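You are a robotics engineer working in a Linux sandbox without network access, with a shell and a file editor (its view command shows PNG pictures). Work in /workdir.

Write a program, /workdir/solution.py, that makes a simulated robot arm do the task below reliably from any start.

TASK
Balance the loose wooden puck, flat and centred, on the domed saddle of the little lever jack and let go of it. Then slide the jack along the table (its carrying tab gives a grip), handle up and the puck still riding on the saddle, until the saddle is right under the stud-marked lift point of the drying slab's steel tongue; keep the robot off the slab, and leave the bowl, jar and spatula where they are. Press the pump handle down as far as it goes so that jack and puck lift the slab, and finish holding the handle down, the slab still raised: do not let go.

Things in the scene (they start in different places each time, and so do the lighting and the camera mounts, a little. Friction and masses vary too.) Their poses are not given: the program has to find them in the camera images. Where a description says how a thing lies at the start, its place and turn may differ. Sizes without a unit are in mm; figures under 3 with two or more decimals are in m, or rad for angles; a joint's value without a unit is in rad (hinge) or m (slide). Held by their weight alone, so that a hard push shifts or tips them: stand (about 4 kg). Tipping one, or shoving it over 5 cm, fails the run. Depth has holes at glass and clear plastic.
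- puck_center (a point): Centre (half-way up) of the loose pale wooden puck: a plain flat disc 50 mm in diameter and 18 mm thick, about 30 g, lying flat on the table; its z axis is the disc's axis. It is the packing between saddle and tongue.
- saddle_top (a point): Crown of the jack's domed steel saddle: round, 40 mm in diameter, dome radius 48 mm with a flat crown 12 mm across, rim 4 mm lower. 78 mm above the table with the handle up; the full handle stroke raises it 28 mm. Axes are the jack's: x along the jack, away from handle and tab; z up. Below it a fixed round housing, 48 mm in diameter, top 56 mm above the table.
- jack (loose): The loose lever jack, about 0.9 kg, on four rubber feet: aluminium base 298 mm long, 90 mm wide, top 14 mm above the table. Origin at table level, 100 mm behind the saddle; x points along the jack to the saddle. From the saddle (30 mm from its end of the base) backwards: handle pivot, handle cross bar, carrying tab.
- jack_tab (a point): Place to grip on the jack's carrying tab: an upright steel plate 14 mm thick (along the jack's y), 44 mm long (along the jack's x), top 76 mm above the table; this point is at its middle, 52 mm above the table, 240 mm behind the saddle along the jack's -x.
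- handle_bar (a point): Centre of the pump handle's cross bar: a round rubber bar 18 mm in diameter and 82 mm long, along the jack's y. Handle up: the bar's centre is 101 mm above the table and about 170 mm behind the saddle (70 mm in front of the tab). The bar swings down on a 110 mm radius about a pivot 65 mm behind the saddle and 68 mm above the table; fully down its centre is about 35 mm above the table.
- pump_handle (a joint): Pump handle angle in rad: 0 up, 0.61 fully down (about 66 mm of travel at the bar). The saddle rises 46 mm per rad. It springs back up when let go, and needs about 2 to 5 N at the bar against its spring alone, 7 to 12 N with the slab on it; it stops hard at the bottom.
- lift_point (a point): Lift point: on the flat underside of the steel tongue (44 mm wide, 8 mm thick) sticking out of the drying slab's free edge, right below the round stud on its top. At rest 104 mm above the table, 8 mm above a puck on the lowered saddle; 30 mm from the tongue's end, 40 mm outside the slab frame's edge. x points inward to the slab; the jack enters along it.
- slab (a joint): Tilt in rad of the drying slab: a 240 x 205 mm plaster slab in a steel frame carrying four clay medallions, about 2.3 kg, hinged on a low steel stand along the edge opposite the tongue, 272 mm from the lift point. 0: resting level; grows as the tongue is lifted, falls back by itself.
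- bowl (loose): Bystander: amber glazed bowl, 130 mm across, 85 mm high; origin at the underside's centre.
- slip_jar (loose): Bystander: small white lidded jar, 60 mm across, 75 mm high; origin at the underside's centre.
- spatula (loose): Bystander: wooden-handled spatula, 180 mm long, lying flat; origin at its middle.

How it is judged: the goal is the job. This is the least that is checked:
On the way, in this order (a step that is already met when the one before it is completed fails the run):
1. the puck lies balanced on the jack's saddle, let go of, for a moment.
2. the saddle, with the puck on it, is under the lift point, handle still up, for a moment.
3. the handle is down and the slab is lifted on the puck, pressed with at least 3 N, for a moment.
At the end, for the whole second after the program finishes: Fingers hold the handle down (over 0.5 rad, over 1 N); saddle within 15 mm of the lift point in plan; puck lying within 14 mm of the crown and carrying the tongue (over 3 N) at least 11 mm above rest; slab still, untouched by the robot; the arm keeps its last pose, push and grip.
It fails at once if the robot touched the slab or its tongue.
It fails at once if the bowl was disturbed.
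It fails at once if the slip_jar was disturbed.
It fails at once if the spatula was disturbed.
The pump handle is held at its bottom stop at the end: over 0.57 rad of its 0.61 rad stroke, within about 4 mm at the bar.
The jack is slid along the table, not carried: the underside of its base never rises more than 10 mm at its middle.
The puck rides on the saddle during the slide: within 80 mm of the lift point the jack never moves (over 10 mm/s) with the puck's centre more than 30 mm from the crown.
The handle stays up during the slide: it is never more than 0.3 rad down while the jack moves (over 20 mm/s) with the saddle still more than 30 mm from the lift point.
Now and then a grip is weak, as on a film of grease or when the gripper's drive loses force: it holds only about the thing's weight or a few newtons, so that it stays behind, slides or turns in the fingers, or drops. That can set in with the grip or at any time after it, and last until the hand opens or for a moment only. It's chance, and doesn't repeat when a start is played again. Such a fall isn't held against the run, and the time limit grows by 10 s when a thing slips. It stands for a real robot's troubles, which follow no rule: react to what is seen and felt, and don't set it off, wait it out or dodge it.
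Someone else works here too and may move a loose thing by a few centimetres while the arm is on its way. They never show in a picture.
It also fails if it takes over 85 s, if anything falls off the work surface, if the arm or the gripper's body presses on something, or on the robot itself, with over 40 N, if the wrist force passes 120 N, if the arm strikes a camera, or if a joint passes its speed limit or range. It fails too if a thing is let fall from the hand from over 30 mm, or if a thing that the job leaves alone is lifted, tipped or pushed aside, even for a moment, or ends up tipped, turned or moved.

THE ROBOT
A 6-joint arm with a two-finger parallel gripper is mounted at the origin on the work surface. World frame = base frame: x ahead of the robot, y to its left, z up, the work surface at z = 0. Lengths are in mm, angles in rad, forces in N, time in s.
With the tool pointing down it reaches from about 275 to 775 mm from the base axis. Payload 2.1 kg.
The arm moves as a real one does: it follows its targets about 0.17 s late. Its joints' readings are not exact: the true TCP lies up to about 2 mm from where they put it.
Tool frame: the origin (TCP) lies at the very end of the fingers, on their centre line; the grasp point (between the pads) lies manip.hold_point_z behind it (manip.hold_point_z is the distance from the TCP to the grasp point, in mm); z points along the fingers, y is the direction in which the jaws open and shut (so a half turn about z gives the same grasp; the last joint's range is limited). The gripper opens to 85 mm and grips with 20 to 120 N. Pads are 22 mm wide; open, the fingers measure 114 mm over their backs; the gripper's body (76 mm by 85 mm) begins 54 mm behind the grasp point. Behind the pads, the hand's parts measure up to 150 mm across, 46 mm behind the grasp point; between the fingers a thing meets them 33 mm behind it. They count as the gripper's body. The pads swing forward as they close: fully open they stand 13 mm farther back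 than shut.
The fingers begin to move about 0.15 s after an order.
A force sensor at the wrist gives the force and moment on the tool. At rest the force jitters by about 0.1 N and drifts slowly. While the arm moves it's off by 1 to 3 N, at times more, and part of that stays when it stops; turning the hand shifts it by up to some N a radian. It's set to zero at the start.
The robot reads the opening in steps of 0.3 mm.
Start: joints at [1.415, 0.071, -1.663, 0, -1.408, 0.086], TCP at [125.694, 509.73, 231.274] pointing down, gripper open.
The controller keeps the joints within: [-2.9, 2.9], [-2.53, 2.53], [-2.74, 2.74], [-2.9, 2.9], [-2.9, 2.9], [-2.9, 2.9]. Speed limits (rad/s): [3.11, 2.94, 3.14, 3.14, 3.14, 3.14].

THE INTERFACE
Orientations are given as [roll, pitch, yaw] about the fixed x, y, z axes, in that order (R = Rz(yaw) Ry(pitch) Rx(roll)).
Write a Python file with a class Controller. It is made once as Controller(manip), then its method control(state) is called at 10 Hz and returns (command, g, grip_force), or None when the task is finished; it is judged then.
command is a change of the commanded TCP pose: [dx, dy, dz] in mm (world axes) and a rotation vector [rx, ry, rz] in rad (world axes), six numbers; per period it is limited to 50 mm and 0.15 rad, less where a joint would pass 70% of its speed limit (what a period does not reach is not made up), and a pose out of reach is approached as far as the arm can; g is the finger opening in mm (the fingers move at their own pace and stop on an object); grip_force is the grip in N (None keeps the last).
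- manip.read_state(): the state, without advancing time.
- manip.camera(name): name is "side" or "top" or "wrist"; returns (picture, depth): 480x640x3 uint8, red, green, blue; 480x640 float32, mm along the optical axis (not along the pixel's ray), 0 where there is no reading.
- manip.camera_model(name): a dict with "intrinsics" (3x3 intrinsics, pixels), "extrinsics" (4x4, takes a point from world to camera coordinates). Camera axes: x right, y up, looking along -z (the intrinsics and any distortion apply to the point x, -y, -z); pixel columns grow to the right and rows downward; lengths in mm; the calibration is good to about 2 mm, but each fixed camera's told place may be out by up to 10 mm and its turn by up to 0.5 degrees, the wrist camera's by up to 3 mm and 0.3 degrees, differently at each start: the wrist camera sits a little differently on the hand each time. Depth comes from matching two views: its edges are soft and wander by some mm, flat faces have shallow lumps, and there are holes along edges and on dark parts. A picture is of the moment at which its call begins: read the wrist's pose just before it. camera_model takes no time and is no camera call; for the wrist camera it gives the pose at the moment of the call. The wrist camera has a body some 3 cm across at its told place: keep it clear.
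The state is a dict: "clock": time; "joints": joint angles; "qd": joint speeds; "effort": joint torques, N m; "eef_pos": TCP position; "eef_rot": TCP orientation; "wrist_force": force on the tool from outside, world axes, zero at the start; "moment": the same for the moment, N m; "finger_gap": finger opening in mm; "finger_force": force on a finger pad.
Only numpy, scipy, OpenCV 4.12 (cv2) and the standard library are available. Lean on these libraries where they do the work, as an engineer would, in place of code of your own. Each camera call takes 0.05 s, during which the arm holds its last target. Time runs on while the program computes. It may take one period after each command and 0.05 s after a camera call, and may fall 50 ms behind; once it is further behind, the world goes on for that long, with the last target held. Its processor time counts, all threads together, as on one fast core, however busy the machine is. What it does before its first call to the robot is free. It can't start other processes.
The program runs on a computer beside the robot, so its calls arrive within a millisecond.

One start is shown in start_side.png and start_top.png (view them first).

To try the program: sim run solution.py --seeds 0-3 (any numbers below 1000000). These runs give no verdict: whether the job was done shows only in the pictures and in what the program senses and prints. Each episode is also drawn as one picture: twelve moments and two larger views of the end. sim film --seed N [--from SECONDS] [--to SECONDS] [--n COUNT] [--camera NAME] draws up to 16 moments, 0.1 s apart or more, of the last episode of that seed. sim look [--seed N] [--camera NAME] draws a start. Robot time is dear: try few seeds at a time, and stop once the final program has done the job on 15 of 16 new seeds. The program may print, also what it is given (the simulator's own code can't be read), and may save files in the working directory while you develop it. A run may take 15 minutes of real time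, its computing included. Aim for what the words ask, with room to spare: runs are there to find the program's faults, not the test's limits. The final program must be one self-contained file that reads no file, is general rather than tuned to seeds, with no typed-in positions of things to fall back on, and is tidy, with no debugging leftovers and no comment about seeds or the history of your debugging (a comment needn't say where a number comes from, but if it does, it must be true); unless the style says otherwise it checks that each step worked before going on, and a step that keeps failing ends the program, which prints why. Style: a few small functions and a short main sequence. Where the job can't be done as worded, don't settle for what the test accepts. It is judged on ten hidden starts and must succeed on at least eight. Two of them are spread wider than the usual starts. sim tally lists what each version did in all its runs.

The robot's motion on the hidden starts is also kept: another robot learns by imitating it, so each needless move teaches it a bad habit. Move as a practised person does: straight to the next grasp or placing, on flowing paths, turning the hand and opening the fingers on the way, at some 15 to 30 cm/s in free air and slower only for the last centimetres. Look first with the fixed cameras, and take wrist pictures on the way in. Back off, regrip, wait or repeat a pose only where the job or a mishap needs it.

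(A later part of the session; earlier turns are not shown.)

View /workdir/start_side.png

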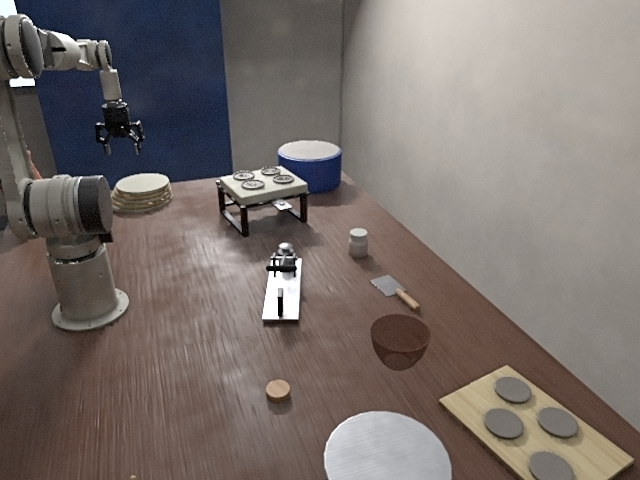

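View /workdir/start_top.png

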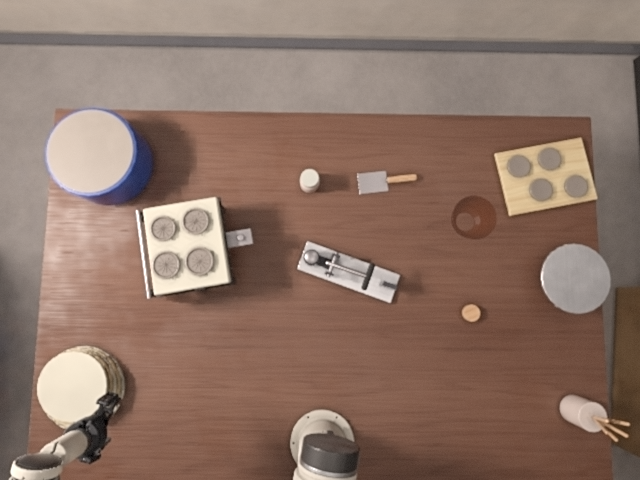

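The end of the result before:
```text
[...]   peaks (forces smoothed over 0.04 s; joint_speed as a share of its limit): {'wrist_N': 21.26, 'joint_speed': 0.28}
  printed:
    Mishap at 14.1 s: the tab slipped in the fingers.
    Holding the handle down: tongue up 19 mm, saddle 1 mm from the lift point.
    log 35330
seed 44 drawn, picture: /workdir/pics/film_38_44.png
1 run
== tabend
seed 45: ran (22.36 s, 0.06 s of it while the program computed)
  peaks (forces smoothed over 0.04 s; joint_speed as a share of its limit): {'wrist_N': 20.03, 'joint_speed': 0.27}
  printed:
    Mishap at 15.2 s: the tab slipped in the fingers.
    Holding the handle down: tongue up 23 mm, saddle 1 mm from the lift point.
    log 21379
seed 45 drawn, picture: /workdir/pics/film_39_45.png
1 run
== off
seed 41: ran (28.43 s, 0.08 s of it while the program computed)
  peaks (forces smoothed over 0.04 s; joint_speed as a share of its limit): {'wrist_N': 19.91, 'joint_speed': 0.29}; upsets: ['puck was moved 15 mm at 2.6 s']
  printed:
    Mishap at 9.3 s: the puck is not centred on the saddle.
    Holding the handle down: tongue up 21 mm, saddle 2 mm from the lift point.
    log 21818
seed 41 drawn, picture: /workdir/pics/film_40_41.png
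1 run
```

```bash
cd /workdir; sed -n '60,130p' data/log17628.txt | cut -c1-170; echo;  sed -n '62,112p' data/log9642.txt | cut -c1-170; grep -B8 -A16 recover data/log35330.txt | cut -c1-150
```

View /workdir/pics/film_36_42.png

View /workdir/pics/film_37_43.png

```text
 7.32 seat_puck 127ms p[ 548.7 -247.5  131.2] y1.22 F[ 0.4 -0.  -3.2] Mz-0.03 g52.9/0 w:puck[ 546.7 -244.8  113.9] w:jack[531.7 -29.3] 1.663
 7.47 seat_puck  82ms p[ 546.4 -212.8  131.2] y1.29 F[-0.5 -1.6 -0.1] Mz-0.02 g52.9/0 w:puck- w:jack[531.4 -29. ] 1.662
 7.62 seat_puck  99ms p[ 544.2 -178.3  131.1] y1.36 F[ 1.   0.3 -0.1] Mz-0.03 g52.9/0 w:puck- w:jack[531.3 -29.1] 1.662
 7.77 seat_puck  96ms p[ 542.  -143.9  131.1] y1.43 F[-1.2 -0.9 -1.3] Mz-0.02 g39.9/0 w:puck- w:jack[531.1 -29.1] 1.663
 7.92 recover     0ms p[ 539.9 -112.9  131.1] y1.49 F[-1.2 -2.   0.4] Mz-0.02 g34.8/0 
 8.02 recover     0ms p[538.5 -93.8 131. ] y1.53 F[-1.2 -1.4 -0.9] Mz-0.02 g34.8/0 
 8.12 recover     0ms p[537.4 -77.9 131.6] y1.57 F[-0.6 -0.4 -0.7] Mz-0.01 g40.9/0 
 8.22 recover     0ms p[537.1 -69.3 131.9] y1.58 F[ 0.2  1.5 -0.8] Mz-0.03 g55.6/0 
 8.32 recover    55ms p[536.8 -67.3 131.6] y1.59 F[ 0.5 -0.2  0.1] Mz-0.01 g67.7/0 w:puck-
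 8.47 recover    55ms p[536.6 -71.9 131.1] y1.58 F[ 0.  -0.5 -0.1] Mz-0.01 g68.0/0 t:puck-
 8.62 pick_puck 104ms p[536.8 -73.6 131. ] y1.58 F[ 0.1  0.2 -0. ] Mz-0.00 g68.0/0 s:puck[-180.7  526.1  112. ]
 8.77 pick_puck   4ms p[536.6 -73.1 131. ] y1.57 F[ 0.8 -0.8  0.2] Mz-0.01 g68.0/0 
 8.87 pick_puck   7ms p[530.4 -66.9 129.9] y1.57 F[ 0.5 -0.7 -0.1] Mz-0.02 g68.0/0 
 8.97 pick_puck   4ms p[519.8 -55.1 130.3] y1.57 F[ 2.1 -0.4 -0.1] Mz-0.03 g68.0/0 
 9.07 pick_puck   3ms p[506.  -39.7 130.9] y1.57 F[ 2.4 -1.1  1. ] Mz-0.01 g68.0/0 
 9.17 pick_puck   2ms p[489.1 -21.4 131.3] y1.57 F[ 0.4 -0.7  0.8] Mz-0.03 g68.0/0 
 9.27 pick_puck   3ms p[471.   -2.1 131.7] y1.58 F[-0.3  1.  -2.5] Mz-0.02 g68.0/0 
 9.37 pick_puck   3ms p[452.7  17.3 131.8] y1.58 F[2.4 0.3 0.2] Mz-0.03 g68.0/0 
 9.47 pick_puck   4ms p[433.7  36.4 131.9] y1.58 F[ 0.4  0.3 -1.2] Mz-0.03 g68.0/0 
 9.57 pick_puck   5ms p[414.4  55.3 131.9] y1.58 F[0.3 1.7 0.5] Mz-0.02 g68.0/0 
 9.67 pick_puck   4ms p[394.9  74.  131.9] y1.58 F[-0.3  0.   0.6] Mz-0.00 g68.0/0 
 9.77 pick_puck   3ms p[375.1  92.4 131.9] y1.58 F[ 0.9 -0.8 -0.6] Mz-0.03 g68.0/0 
 9.87 pick_puck   7ms p[355.  110.4 131.8] y1.58 F[-0.2 -1.7  0.2] Mz-0.02 g68.0/0 
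 9.97 pick_puck   4ms p[334.6 128.2 131.8] y1.58 F[ 1.3 -1.5  0.3] Mz-0.03 g68.0/0 
10.07 pick_puck   4ms p[314.  145.6 131.8] y1.58 F[-1.1  0.7 -1.9] Mz-0.00 g68.0/0 
10.17 pick_puck   3ms p[293.  162.7 131.8] y1.58 F[-0.4  0.5  0.9] Mz-0.03 g68.0/0 
10.27 pick_puck   2ms p[271.8 179.4 131.7] y1.58 F[0.3 0.2 0.6] Mz-0.03 g68.0/0 
10.37 pick_puck   4ms p[250.5 196.  131.8] y1.58 F[-0.7 -0.4 -0.6] Mz-0.02 g68.0/0 
10.47 pick_puck   3ms p[229.2 212.5 131.8] y1.58 F[ 0.7 -0.2 -2.1] Mz-0.03 g68.0/0 
10.57 pick_puck   6ms p[207.8 229.1 131.8] y1.58 F[ 1.3  1.  -0.5] Mz-0.01 g68.0/0 
10.67 pick_puck   3ms p[186.5 245.5 131.8] y1.58 F[ 1.2  0.2 -0. ] Mz-0.04 g68.0/0 
10.77 pick_puck   5ms p[164.6 261.1 131.4] y1.58 F[ 0.  -1.3  0.2] Mz-0.03 g68.0/0 
10.87 pick_puck   4ms p[143.3 277.6 131.5] y1.58 F[-0.8 -1.   3. ] Mz-0.02 g68.0/0 
10.97 pick_puck   3ms p[121.9 294.  131.5] y1.58 F[ 2.1 -0.3  1.7] Mz-0.04 g68.0/0 
11.07 pick_puck   6ms p[100.5 310.3 131.6] y1.58 F[-0.3 -0.9  0.9] Mz-0.03 g68.0/0 
11.17 pick_puck   6ms p[ 79.2 326.6 131.6] y1.58 F[ 1.2 -1.5 -1. ] Mz-0.01 g68.0/0 
11.27 pick_puck   4ms p[ 57.8 343.  131.7] y1.58 F[ 0.8 -0.4  2.6] Mz-0.04 g68.0/0 
11.37 pick_puck  64ms p[ 36.4 359.3 131.7] y1.58 F[2.1 1.9 0.5] Mz-0.02 g68.0/0 w:puck-
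11.52 pick_puck  56ms p[  7.7 380.6 131.2] y1.58 F[ 1.4  0.  -1.8] Mz-0.02 g68.0/0 w:puck-
11.67 pick_puck  63ms p[-22.3 404.3 131.9] y1.58 F[-0.4  0.8  0.1] Mz-0.00 g68.0/0 w:puck-
11.82 pick_puck  55ms p[-54.2 428.7 131.8] y1.58 F[1.6 0.9 0.5] Mz-0.03 g68.0/0 w:puck-
11.97 pick_puck  61ms p[-86.2 453.2 131.8] y1.58 F[-0.8 -1.2 -0.8] Mz-0.02 g68.0/0 w:puck-
12.12 pick_puck 118ms p[-116.9  476.8  131.6] y1.58 F[ 1.5 -0.1  0.1] Mz-0.02 g68.0/0 w:puck-
12.27 pick_puck  74ms p[-142.6  496.4  131.2] y1.58 F[-0.1  0.1 -0.3] Mz-0.04 g68.0/0 w:puck-
12.42 pick_puck  56ms p[-161.8  511.   131.1] y1.58 F[ 1.5 -0.1  0.4] Mz-0.03 g68.0/0 w:puck-
12.57 pick_puck  94ms p[-174.4  520.8  130.3] y1.58 F[0.9 0.8 1.2] Mz-0.02 g68.0/0 w:puck-
12.72 pick_puck  91ms p[-179.3  524.7  118.3] y1.58 F[ 1.3 -1.1  0.5] Mz-0.02 g68.0/0 w:puck-
12.87 pick_puck 132ms p[-180.1  525.7  104.5] y1.58 F[ 0.3  0.6 -1. ] Mz-0.01 g68.0/0 w:puck-
13.02 pick_puck 143ms p[-180.3  525.9   97.8] y1.58 F[ 0.6 -0.1 -0.6] Mz-0.02 g68.0/0 w:puck-
13.17 pick_puck 152ms p[-180.6  526.2   96.8] y1.58 F[ 0.5 -0.1  0. ] Mz-0.04 g68.0/0 w:puck-
13.32 pick_puck   0ms p[-180.7  526.3   96.6] y1.58 F[ 0.3 -0.   0.4] Mz-0.03 g68.0/0 
13.42 pick_puck   0ms p[-180.7  526.3   96.6] y1.58 F[ 0.3 -0.1 -0. ] Mz-0.03 g62.3/0 
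13.52 pick_puck   0ms p[-180.6  526.2   96.6] y1.58 F[ 0.6 -0.  -0. ] Mz-0.01 g47.6/0 
13.62 recover     0ms p[-180.6  526.    96.5] y1.58 F[ 0.4 -0.3 -0.3] Mz-0.03 g35.2/0 
13.72 recover     0ms p[-180.6  526.    96.6] y1.58 F[ 0.4 -0.1 -0.3] Mz-0.03 g34.8/0 
13.82 recover     1ms p[-180.6  526.    96.5] y1.58 F[ 0.7 -0.4 -0. ] Mz-0.02 g40.9/0 
13.92 recover     0ms p[-180.5  526.    96.5] y1.58 F[ 0.1 -0.2 -0.1] Mz-0.03 g55.6/0 
14.02 recover   184ms p[-180.6  526.    96.5] y1.58 F[ 0.4 -0.5  0.1] Mz-0.02 g67.7/0 w:puck-
14.17 recover    66ms p[-180.6  526.    96.5] y1.58 F[ 0.6 -0.3 -0.1] Mz-0.03 g68.0/0 t:puck-
14.32 pick_puck  66ms p[-180.6  526.    96.5] y1.58 F[ 0.3  0.  -0. ] Mz-0.03 g68.0/0 s:puck[ 541.5 -163.    30.2]
14.47 pick_puck   6ms p[-180.   525.6   97.1] y1.58 F[ 0.1  0.3 -0.7] Mz-0.01 g68.0/0 
14.57 pick_puck   4ms p[-172.7  520.   103.9] y1.58 F[-1.9  0.1 -1.6] Mz-0.02 g68.0/0 
14.67 pick_puck   4ms p[-160.2  512.6  115.6] y1.58 F[-1.8  0.2 -0.8] Mz-0.01 g68.0/0 
14.77 pick_puck   3ms p[-143.   501.8  124.5] y1.58 F[0.8 0.7 0.2] Mz-0.01 g68.0/0 
14.87 pick_puck   2ms p[-122.3  488.2  129. ] y1.59 F[ 1.5  1.1 -0.1] Mz-0.02 g68.0/0 
14.97 pick_puck   5ms p[-100.3  473.2  130.5] y1.59 F[-0.5  1.4 -0.5] Mz-0.01 g68.0/0 
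15.07 pick_puck   6ms p[-78.2 457.8 130.9] y1.59 F[0.8 2.1 0.8] Mz-0.01 g68.0/0 
15.17 pick_puck   5ms p[-56.3 442.  131. ] y1.60 F[-1.   0.3 -2.4] Mz-0.00 g68.0/0 
15.27 pick_puck   3ms p[-34.6 425.9 131. ] y1.60 F[ 2.1 -0.8  0. ] Mz-0.02 g68.0/0 
15.37 pick_puck   2ms p[-13.1 409.6 131.1] y1.61 F[-0.2  2.4  0.6] Mz0.00 g68.0/0 
15.47 pick_puck   2ms p[  8.1 392.8 131. ] y1.61 F[-0.5  1.7  1.4] Mz-0.02 g68.0/0 

 7.82 seat_puck  98ms p[613.4  -2.3 121.1] y1.25 F[-0.4 -0.2  0.6] Mz-0.01 g52.9/0 w:puck- w:jack[614.    1.5] 1.254
 7.97 seat_puck 111ms p[613.6  -1.3 114.6] y1.25 F[ 0.4  0.4 -0.1] Mz-0.00 g39.9/0 w:puck- w:jack[614.    1.4] 1.254
 8.12 recover     0ms p[613.7  -1.  113.2] y1.25 F[-0.6  0.2  0.1] Mz-0.02 g34.8/0 
 8.22 recover     0ms p[613.8  -0.9 113.1] y1.25 F[-0.6 -0.1  0.2] Mz-0.02 g34.8/0 
 8.32 recover     0ms p[613.8  -0.9 113.1] y1.25 F[-0.5  0.1  0.2] Mz-0.01 g40.9/0 
 8.42 recover     0ms p[613.8  -0.9 113.1] y1.25 F[-0.4  0.   0.3] Mz-0.02 g55.6/0 
 8.52 recover    68ms p[613.8  -0.9 113.1] y1.25 F[-0.5 -0.   0.1] Mz-0.02 g67.7/0 w:puck-
 8.67 pick_puck 158ms p[613.8  -0.9 113.1] y1.25 F[-0.4  0.1  0.2] Mz-0.01 g68.0/0 t:puck[601.  -42.6  88.9] w:puck-
 8.87 pick_puck  70ms p[613.1  -1.  113.3] y1.25 F[-0.1 -0.6  0.1] Mz-0.01 g68.0/0 w:puck-
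 9.02 pick_puck  70ms p[613.2  -2.1 123. ] y1.21 F[ 1.2 -0.4 -0.6] Mz0.00 g68.0/0 w:puck-
 9.17 pick_puck  72ms p[612.7  -5.3 129.2] y1.11 F[0.7 0.2 0.4] Mz-0.01 g68.0/0 w:puck-
 9.32 pick_puck  70ms p[611.9  -9.7 130.8] y0.99 F[0.5 0.7 0.3] Mz-0.02 g68.0/0 w:puck-
 9.47 pick_puck  61ms p[610.1 -14.3 130.8] y0.86 F[-0.1  1.1 -0.3] Mz-0.02 g68.0/0 w:puck-
 9.62 pick_puck  74ms p[608.5 -19.  130.8] y0.73 F[-1.  -1.  -1.1] Mz-0.01 g68.0/0 w:puck-
 9.77 pick_puck  71ms p[607.  -23.7 130.8] y0.59 F[-0.9 -0.6  0.3] Mz-0.00 g68.0/0 w:puck-
 9.92 pick_puck  73ms p[605.6 -28.3 130.8] y0.46 F[ 0.5  0.4 -0.2] Mz-0.01 g68.0/0 w:puck[605.  -38.8  86.7]
10.07 pick_puck  70ms p[604.3 -32.8 130.8] y0.33 F[ 0.2 -0.8 -0.5] Mz0.01 g68.0/0 w:puck-
10.22 pick_puck  86ms p[603.1 -36.7 130.8] y0.25 F[-0.2 -0.3  0.5] Mz0.01 g68.0/0 w:puck-
10.37 pick_puck  76ms p[602.3 -39.8 130.6] y0.21 F[-0.7 -0.5  0.5] Mz0.01 g68.0/0 w:puck[605.3 -39.2  86.9]
10.52 pick_puck  57ms p[601.7 -41.9 130.3] y0.23 F[-0.3 -0.8 -0.2] Mz0.00 g68.0/0 w:puck-
10.67 pick_puck  70ms p[601.6 -42.9 130.2] y0.29 F[ 0.1 -1.5 -0.6] Mz0.01 g68.0/0 w:puck[605.3 -38.8  86.7]
10.82 pick_puck  72ms p[601.6 -43.  130.3] y0.41 F[-0.2 -0.4 -0.1] Mz0.00 g68.0/0 w:puck[605.5 -38.7  86.6]
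10.97 pick_puck  72ms p[602.2 -42.8 130.5] y0.54 F[-0.1 -1.4  0.1] Mz0.01 g68.0/0 w:puck-
11.12 pick_puck  55ms p[602.9 -42.2 130.5] y0.67 F[ 0.  -0.9  0.7] Mz-0.01 g68.0/0 w:puck-
11.27 pick_puck  69ms p[603.6 -41.5 130.5] y0.81 F[-1.2  0.3  0.3] Mz-0.00 g68.0/0 w:puck-
11.42 pick_puck  63ms p[604.1 -40.9 130.5] y0.94 F[-0.3 -0.6  1.3] Mz-0.01 g68.0/0 w:puck-
11.57 pick_puck 110ms p[604.6 -40.3 130.5] y1.06 F[-0.4 -0.5  0.2] Mz0.00 g68.0/0 w:puck-
11.72 pick_puck  79ms p[605.  -39.9 130.4] y1.15 F[-0.7  0.2  0.7] Mz-0.01 g68.0/0 w:puck-
11.87 pick_puck  79ms p[605.4 -39.5 129.9] y1.21 F[-1.5 -0.1  0.2] Mz-0.02 g68.0/0 w:puck-
12.02 pick_puck  79ms p[606.1 -39.2 117.9] y1.24 F[-0.7 -0.3 -1.8] Mz-0.00 g68.0/0 w:puck-
12.17 pick_puck  58ms p[605.1 -38.9  95.5] y1.25 F[-0.2 -0.6 -1.3] Mz-0.01 g68.0/0 w:puck-
12.32 pick_puck  93ms p[604.8 -38.8  78.9] y1.25 F[ 0.2 -0.7 -0.7] Mz-0.01 g68.0/0 w:puck-
12.47 pick_puck  82ms p[605.2 -38.8  72.2] y1.25 F[-0.4  0.1  0.4] Mz-0.01 g68.0/0 w:puck-
12.62 pick_puck  62ms p[605.7 -38.7  71.3] y1.25 F[-0.2 -0.1  0.2] Mz-0.02 g68.0/0 w:puck-
12.77 pick_puck   0ms p[605.7 -38.7  71.2] y1.25 F[-0.4 -0.   0. ] Mz-0.00 g68.0/0 
12.87 pick_puck   0ms p[605.7 -38.7  71.1] y1.25 F[-0.6  0.1  0.1] Mz-0.01 g62.3/0 
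12.97 pick_puck   0ms p[605.1 -38.7  71. ] y1.25 F[-2.4 -0.5  1. ] Mz-0.02 g49.2/41 
13.07 seat_puck 170ms p[605.1 -38.7  70.9] y1.25 F[-2.1 -0.6  0.2] Mz-0.01 g49.2/41 w:puck- w:jack[617.2   0.9] 1.247
13.22 seat_puck 148ms p[605.1 -38.7  71.4] y1.25 F[-0.7  0.4 -1.5] Mz-0.02 g49.2/41 w:puck- w:jack[617.1   1. ] 1.250
13.37 seat_puck 126ms p[605.4 -38.7  83.7] y1.25 F[-0.3  0.8 -0.1] Mz-0.01 g49.2/41 w:puck[606.7 -37.7  98.9] w:jack[617.2   1.1] 1.247
13.52 seat_puck  81ms p[606.8 -38.  105.8] y1.25 F[-0.9 -1.9  0.1] Mz-0.01 g49.2/41 w:puck[608. -37. 121.] w:jack[617.1   1. ] 1.246
13.67 seat_puck 111ms p[610.  -26.4 120.9] y1.25 F[-1.3 -2.2  1.7] Mz0.00 g49.2/41 w:puck[611.  -25.4 136.2] w:jack[616.7   0.7] 1.246
13.82 seat_puck 131ms p[613.4 -12.  128.2] y1.25 F[-0.   0.2  0.5] Mz-0.01 g49.2/41 w:puck[614.6 -11.  143.5] w:jack[616.6   0.8] 1.248
13.97 seat_puck 105ms p[615.3  -2.8 122.1] y1.25 F[ 0.1 -0.1  0.7] Mz-0.01 g49.2/41 w:puck- w:jack-
14.12 seat_puck  82ms p[615.2  -0.7 105.3] y1.25 F[-0.1 -0.4 -0.1] Mz-0.01 g49.2/41 w:puck[616.4   0.  120.6] w:jack-
14.27 seat_puck 113ms p[614.9  -0.7  91. ] y1.25 F[-1.  -0.4 -0.3] Mz-0.02 g49.2/41 w:puck[616.1   0.1 106.3] w:jack-
14.42 seat_puck  97ms p[615.9  -0.3  83.9] y1.25 F[0.4 0.1 9.4] Mz-0.02 g49.2/42 w:puck[616.7  -0.3  99.7] w:jack-
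14.57 seat_puck  69ms p[616.8   0.   83.3] y1.25 F[ 0.3  0.8 10.7] Mz-0.01 g49.2/42 w:puck[617.5  -0.   99.1] w:jack-
14.72 seat_puck 102ms p[617.1   0.5  82.7] y1.25 F[ 1.4  0.3 13.1] Mz-0.02 g49.2/43 w:puck[617.7   0.3  98.7] w:jack-
14.87 seat_puck 101ms p[617.2   0.7  82.5] y1.25 F[ 1.7 -0.1 13.9] Mz-0.01 g49.2/43 w:puck[617.7   0.4  98.5] w:jack-
15.02 seat_puck 121ms p[617.3   0.8  82.4] y1.25 F[ 1.2  0.4 13.9] Mz-0.02 g49.2/43 w:puck[617.9   0.6  98.4] w:jack-
12.85 slide_jac 126ms p[ 547.8 -200.2   38.9] y1.31 F[ 6.  -2.8  2.6] Mz-1.31 g12.7/100 t:jack[621.7  33.8] 1.288 t:puck[616.9  31.2  97.5]
13.00 slide_jac 123ms p[ 547.6 -198.2   38.8] y1.35 F[ 6.1 -2.   3.1] Mz-1.43 g12.7/101 w:jack[605.6  38.7] 1.320
13.15 slide_jac 106ms p[ 549.6 -196.3   38.8] y1.40 F[ 3.8 -2.   2.8] Mz-1.35 g12.7/100 w:jack[594.1  43.5] 1.377
13.30 slide_jac 138ms p[ 554.4 -194.2   38.7] y1.47 F[ 2.8 -1.7  3.6] Mz-1.34 g12.7/100 t:jack[586.9  47.6] 1.469 t:puck[586.6  43.6  97. ]
13.45 slide_jac 140ms p[ 561.3 -190.9   38.7] y1.54 F[ 2.9 -2.2  3.9] Mz-1.25 g12.7/100 w:jack[571.7  52.7] 1.517
13.60 slide_jac 102ms p[ 569.  -185.9   38.7] y1.62 F[ 3.2 -4.6  3.8] Mz-1.19 g12.7/100 w:jack[560.2  57.8] 1.596
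13.75 slide_jac 106ms p[ 576.1 -178.7   38.7] y1.69 F[ 2.4 -5.3  5.6] Mz-1.11 g12.7/99 w:jack[549.2  63.7] 1.671
13.90 slide_jac 105ms p[ 579.3 -168.9   37.8] y1.76 F[-0.4 -2.7  2. ] Mz-0.00 g15.4/1 w:jack[542.9  67.5] 1.713
14.05 recover   147ms p[ 580.3 -158.3   37.3] y1.80 F[-0.9 -4.7  0.4] Mz-0.01 g15.4/2 w:jack[543.  69.] 1.723
14.20 recover     0ms p[ 579.4 -149.5   37.8] y1.82 F[ 1.5 -2.7 -3.6] Mz-0.22 g15.4/8 
14.30 recover     0ms p[ 579.4 -149.    38. ] y1.82 F[-0.4  0.1  0.2] Mz0.02 g21.4/0 
14.40 recover     0ms p[ 579.9 -152.8   38. ] y1.81 F[-0.4 -0.6  0.5] Mz0.01 g36.2/0 
14.50 grip_tab  142ms p[ 580.2 -156.6   37.6] y1.80 F[-0.1 -0.3  0.7] Mz0.01 g39.9/0 w:jack[540.   77.3] 1.734 w:puck-
14.65 grip_tab  112ms p[ 580.1 -158.4   37.2] y1.79 F[0.2 0.2 0.1] Mz-0.01 g39.9/0 w:jack[539.9  77.3] 1.735 w:puck-
14.80 grip_tab  116ms p[ 580.  -161.2   38. ] y1.76 F[-0.2 -0.4  0.1] Mz0.00 g39.9/0 w:jack[539.6  77.4] 1.737 w:puck-
14.95 grip_tab   90ms p[ 579.8 -163.    38.1] y1.74 F[-0.2  0.1  0.3] Mz-0.00 g39.9/0 w:jack[539.4  77.3] 1.738 w:puck-
15.10 grip_tab    0ms p[ 579.9 -163.2   38. ] y1.74 F[-0.  -0.2  0.3] Mz0.00 g39.9/0 
15.20 grip_tab    0ms p[ 579.9 -163.2   38. ] y1.74 F[-0.3 -0.3  0.2] Mz0.01 g34.2/0 
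15.30 grip_tab    0ms p[ 579.9 -163.2   38. ] y1.74 F[-0.1 -0.1  0.2] Mz-0.00 g19.1/0 
15.40 grip_tab    0ms p[ 580.1 -163.2   38.3] y1.74 F[ 1.3 -0.   2. ] Mz-0.56 g13.1/98 
15.50 slide_jac 143ms p[ 580.1 -163.2   38.3] y1.74 F[ 1.6 -0.2  2.8] Mz-0.63 g13.1/98 t:jack[546.9  73.2] 1.738 t:puck- t:slab[530.8  88.4] 1.801
15.65 slide_jac  78ms p[ 580.1 -163.2   38.3] y1.74 F[ 3.1 -2.9  3.9] Mz-0.69 g13.1/98 w:jack[540.   77.4] 1.726
15.80 slide_jac  77ms p[ 579.7 -161.9   38.4] y1.75 F[ 3.9 -4.4  0.3] Mz-0.83 g13.1/98 w:jack[538.4  78.5] 1.730
15.95 slide_jac  67ms p[ 580.7 -157.4   38.3] y1.78 F[ 3.7 -5.1  2.1] Mz-0.77 g13.1/98 w:jack[532.6  81.8] 1.758
16.10 slide_jac 103ms p[ 581.9 -152.1   38.3] y1.80 F[ 3.3 -6.3  3. ] Mz-0.73 g13.1/98 w:jack[527.7  85.7] 1.784
16.25 slide_jac  78ms p[ 581.8 -149.2   38.3] y1.81 F[ 3.9 -6.1  1.7] Mz-0.66 g13.1/98 w:jack[525.   88.1] 1.795
16.40 slide_jac   0ms p[ 581.8 -148.6   38.3] y1.81 F[ 3.4 -5.4  2.3] Mz-0.72 g13.1/98 
16.50 slide_jac   0ms p[ 581.4 -148.5   38.2] y1.82 F[ 0.4 -0.2  0.4] Mz0.01 g18.8/0
```

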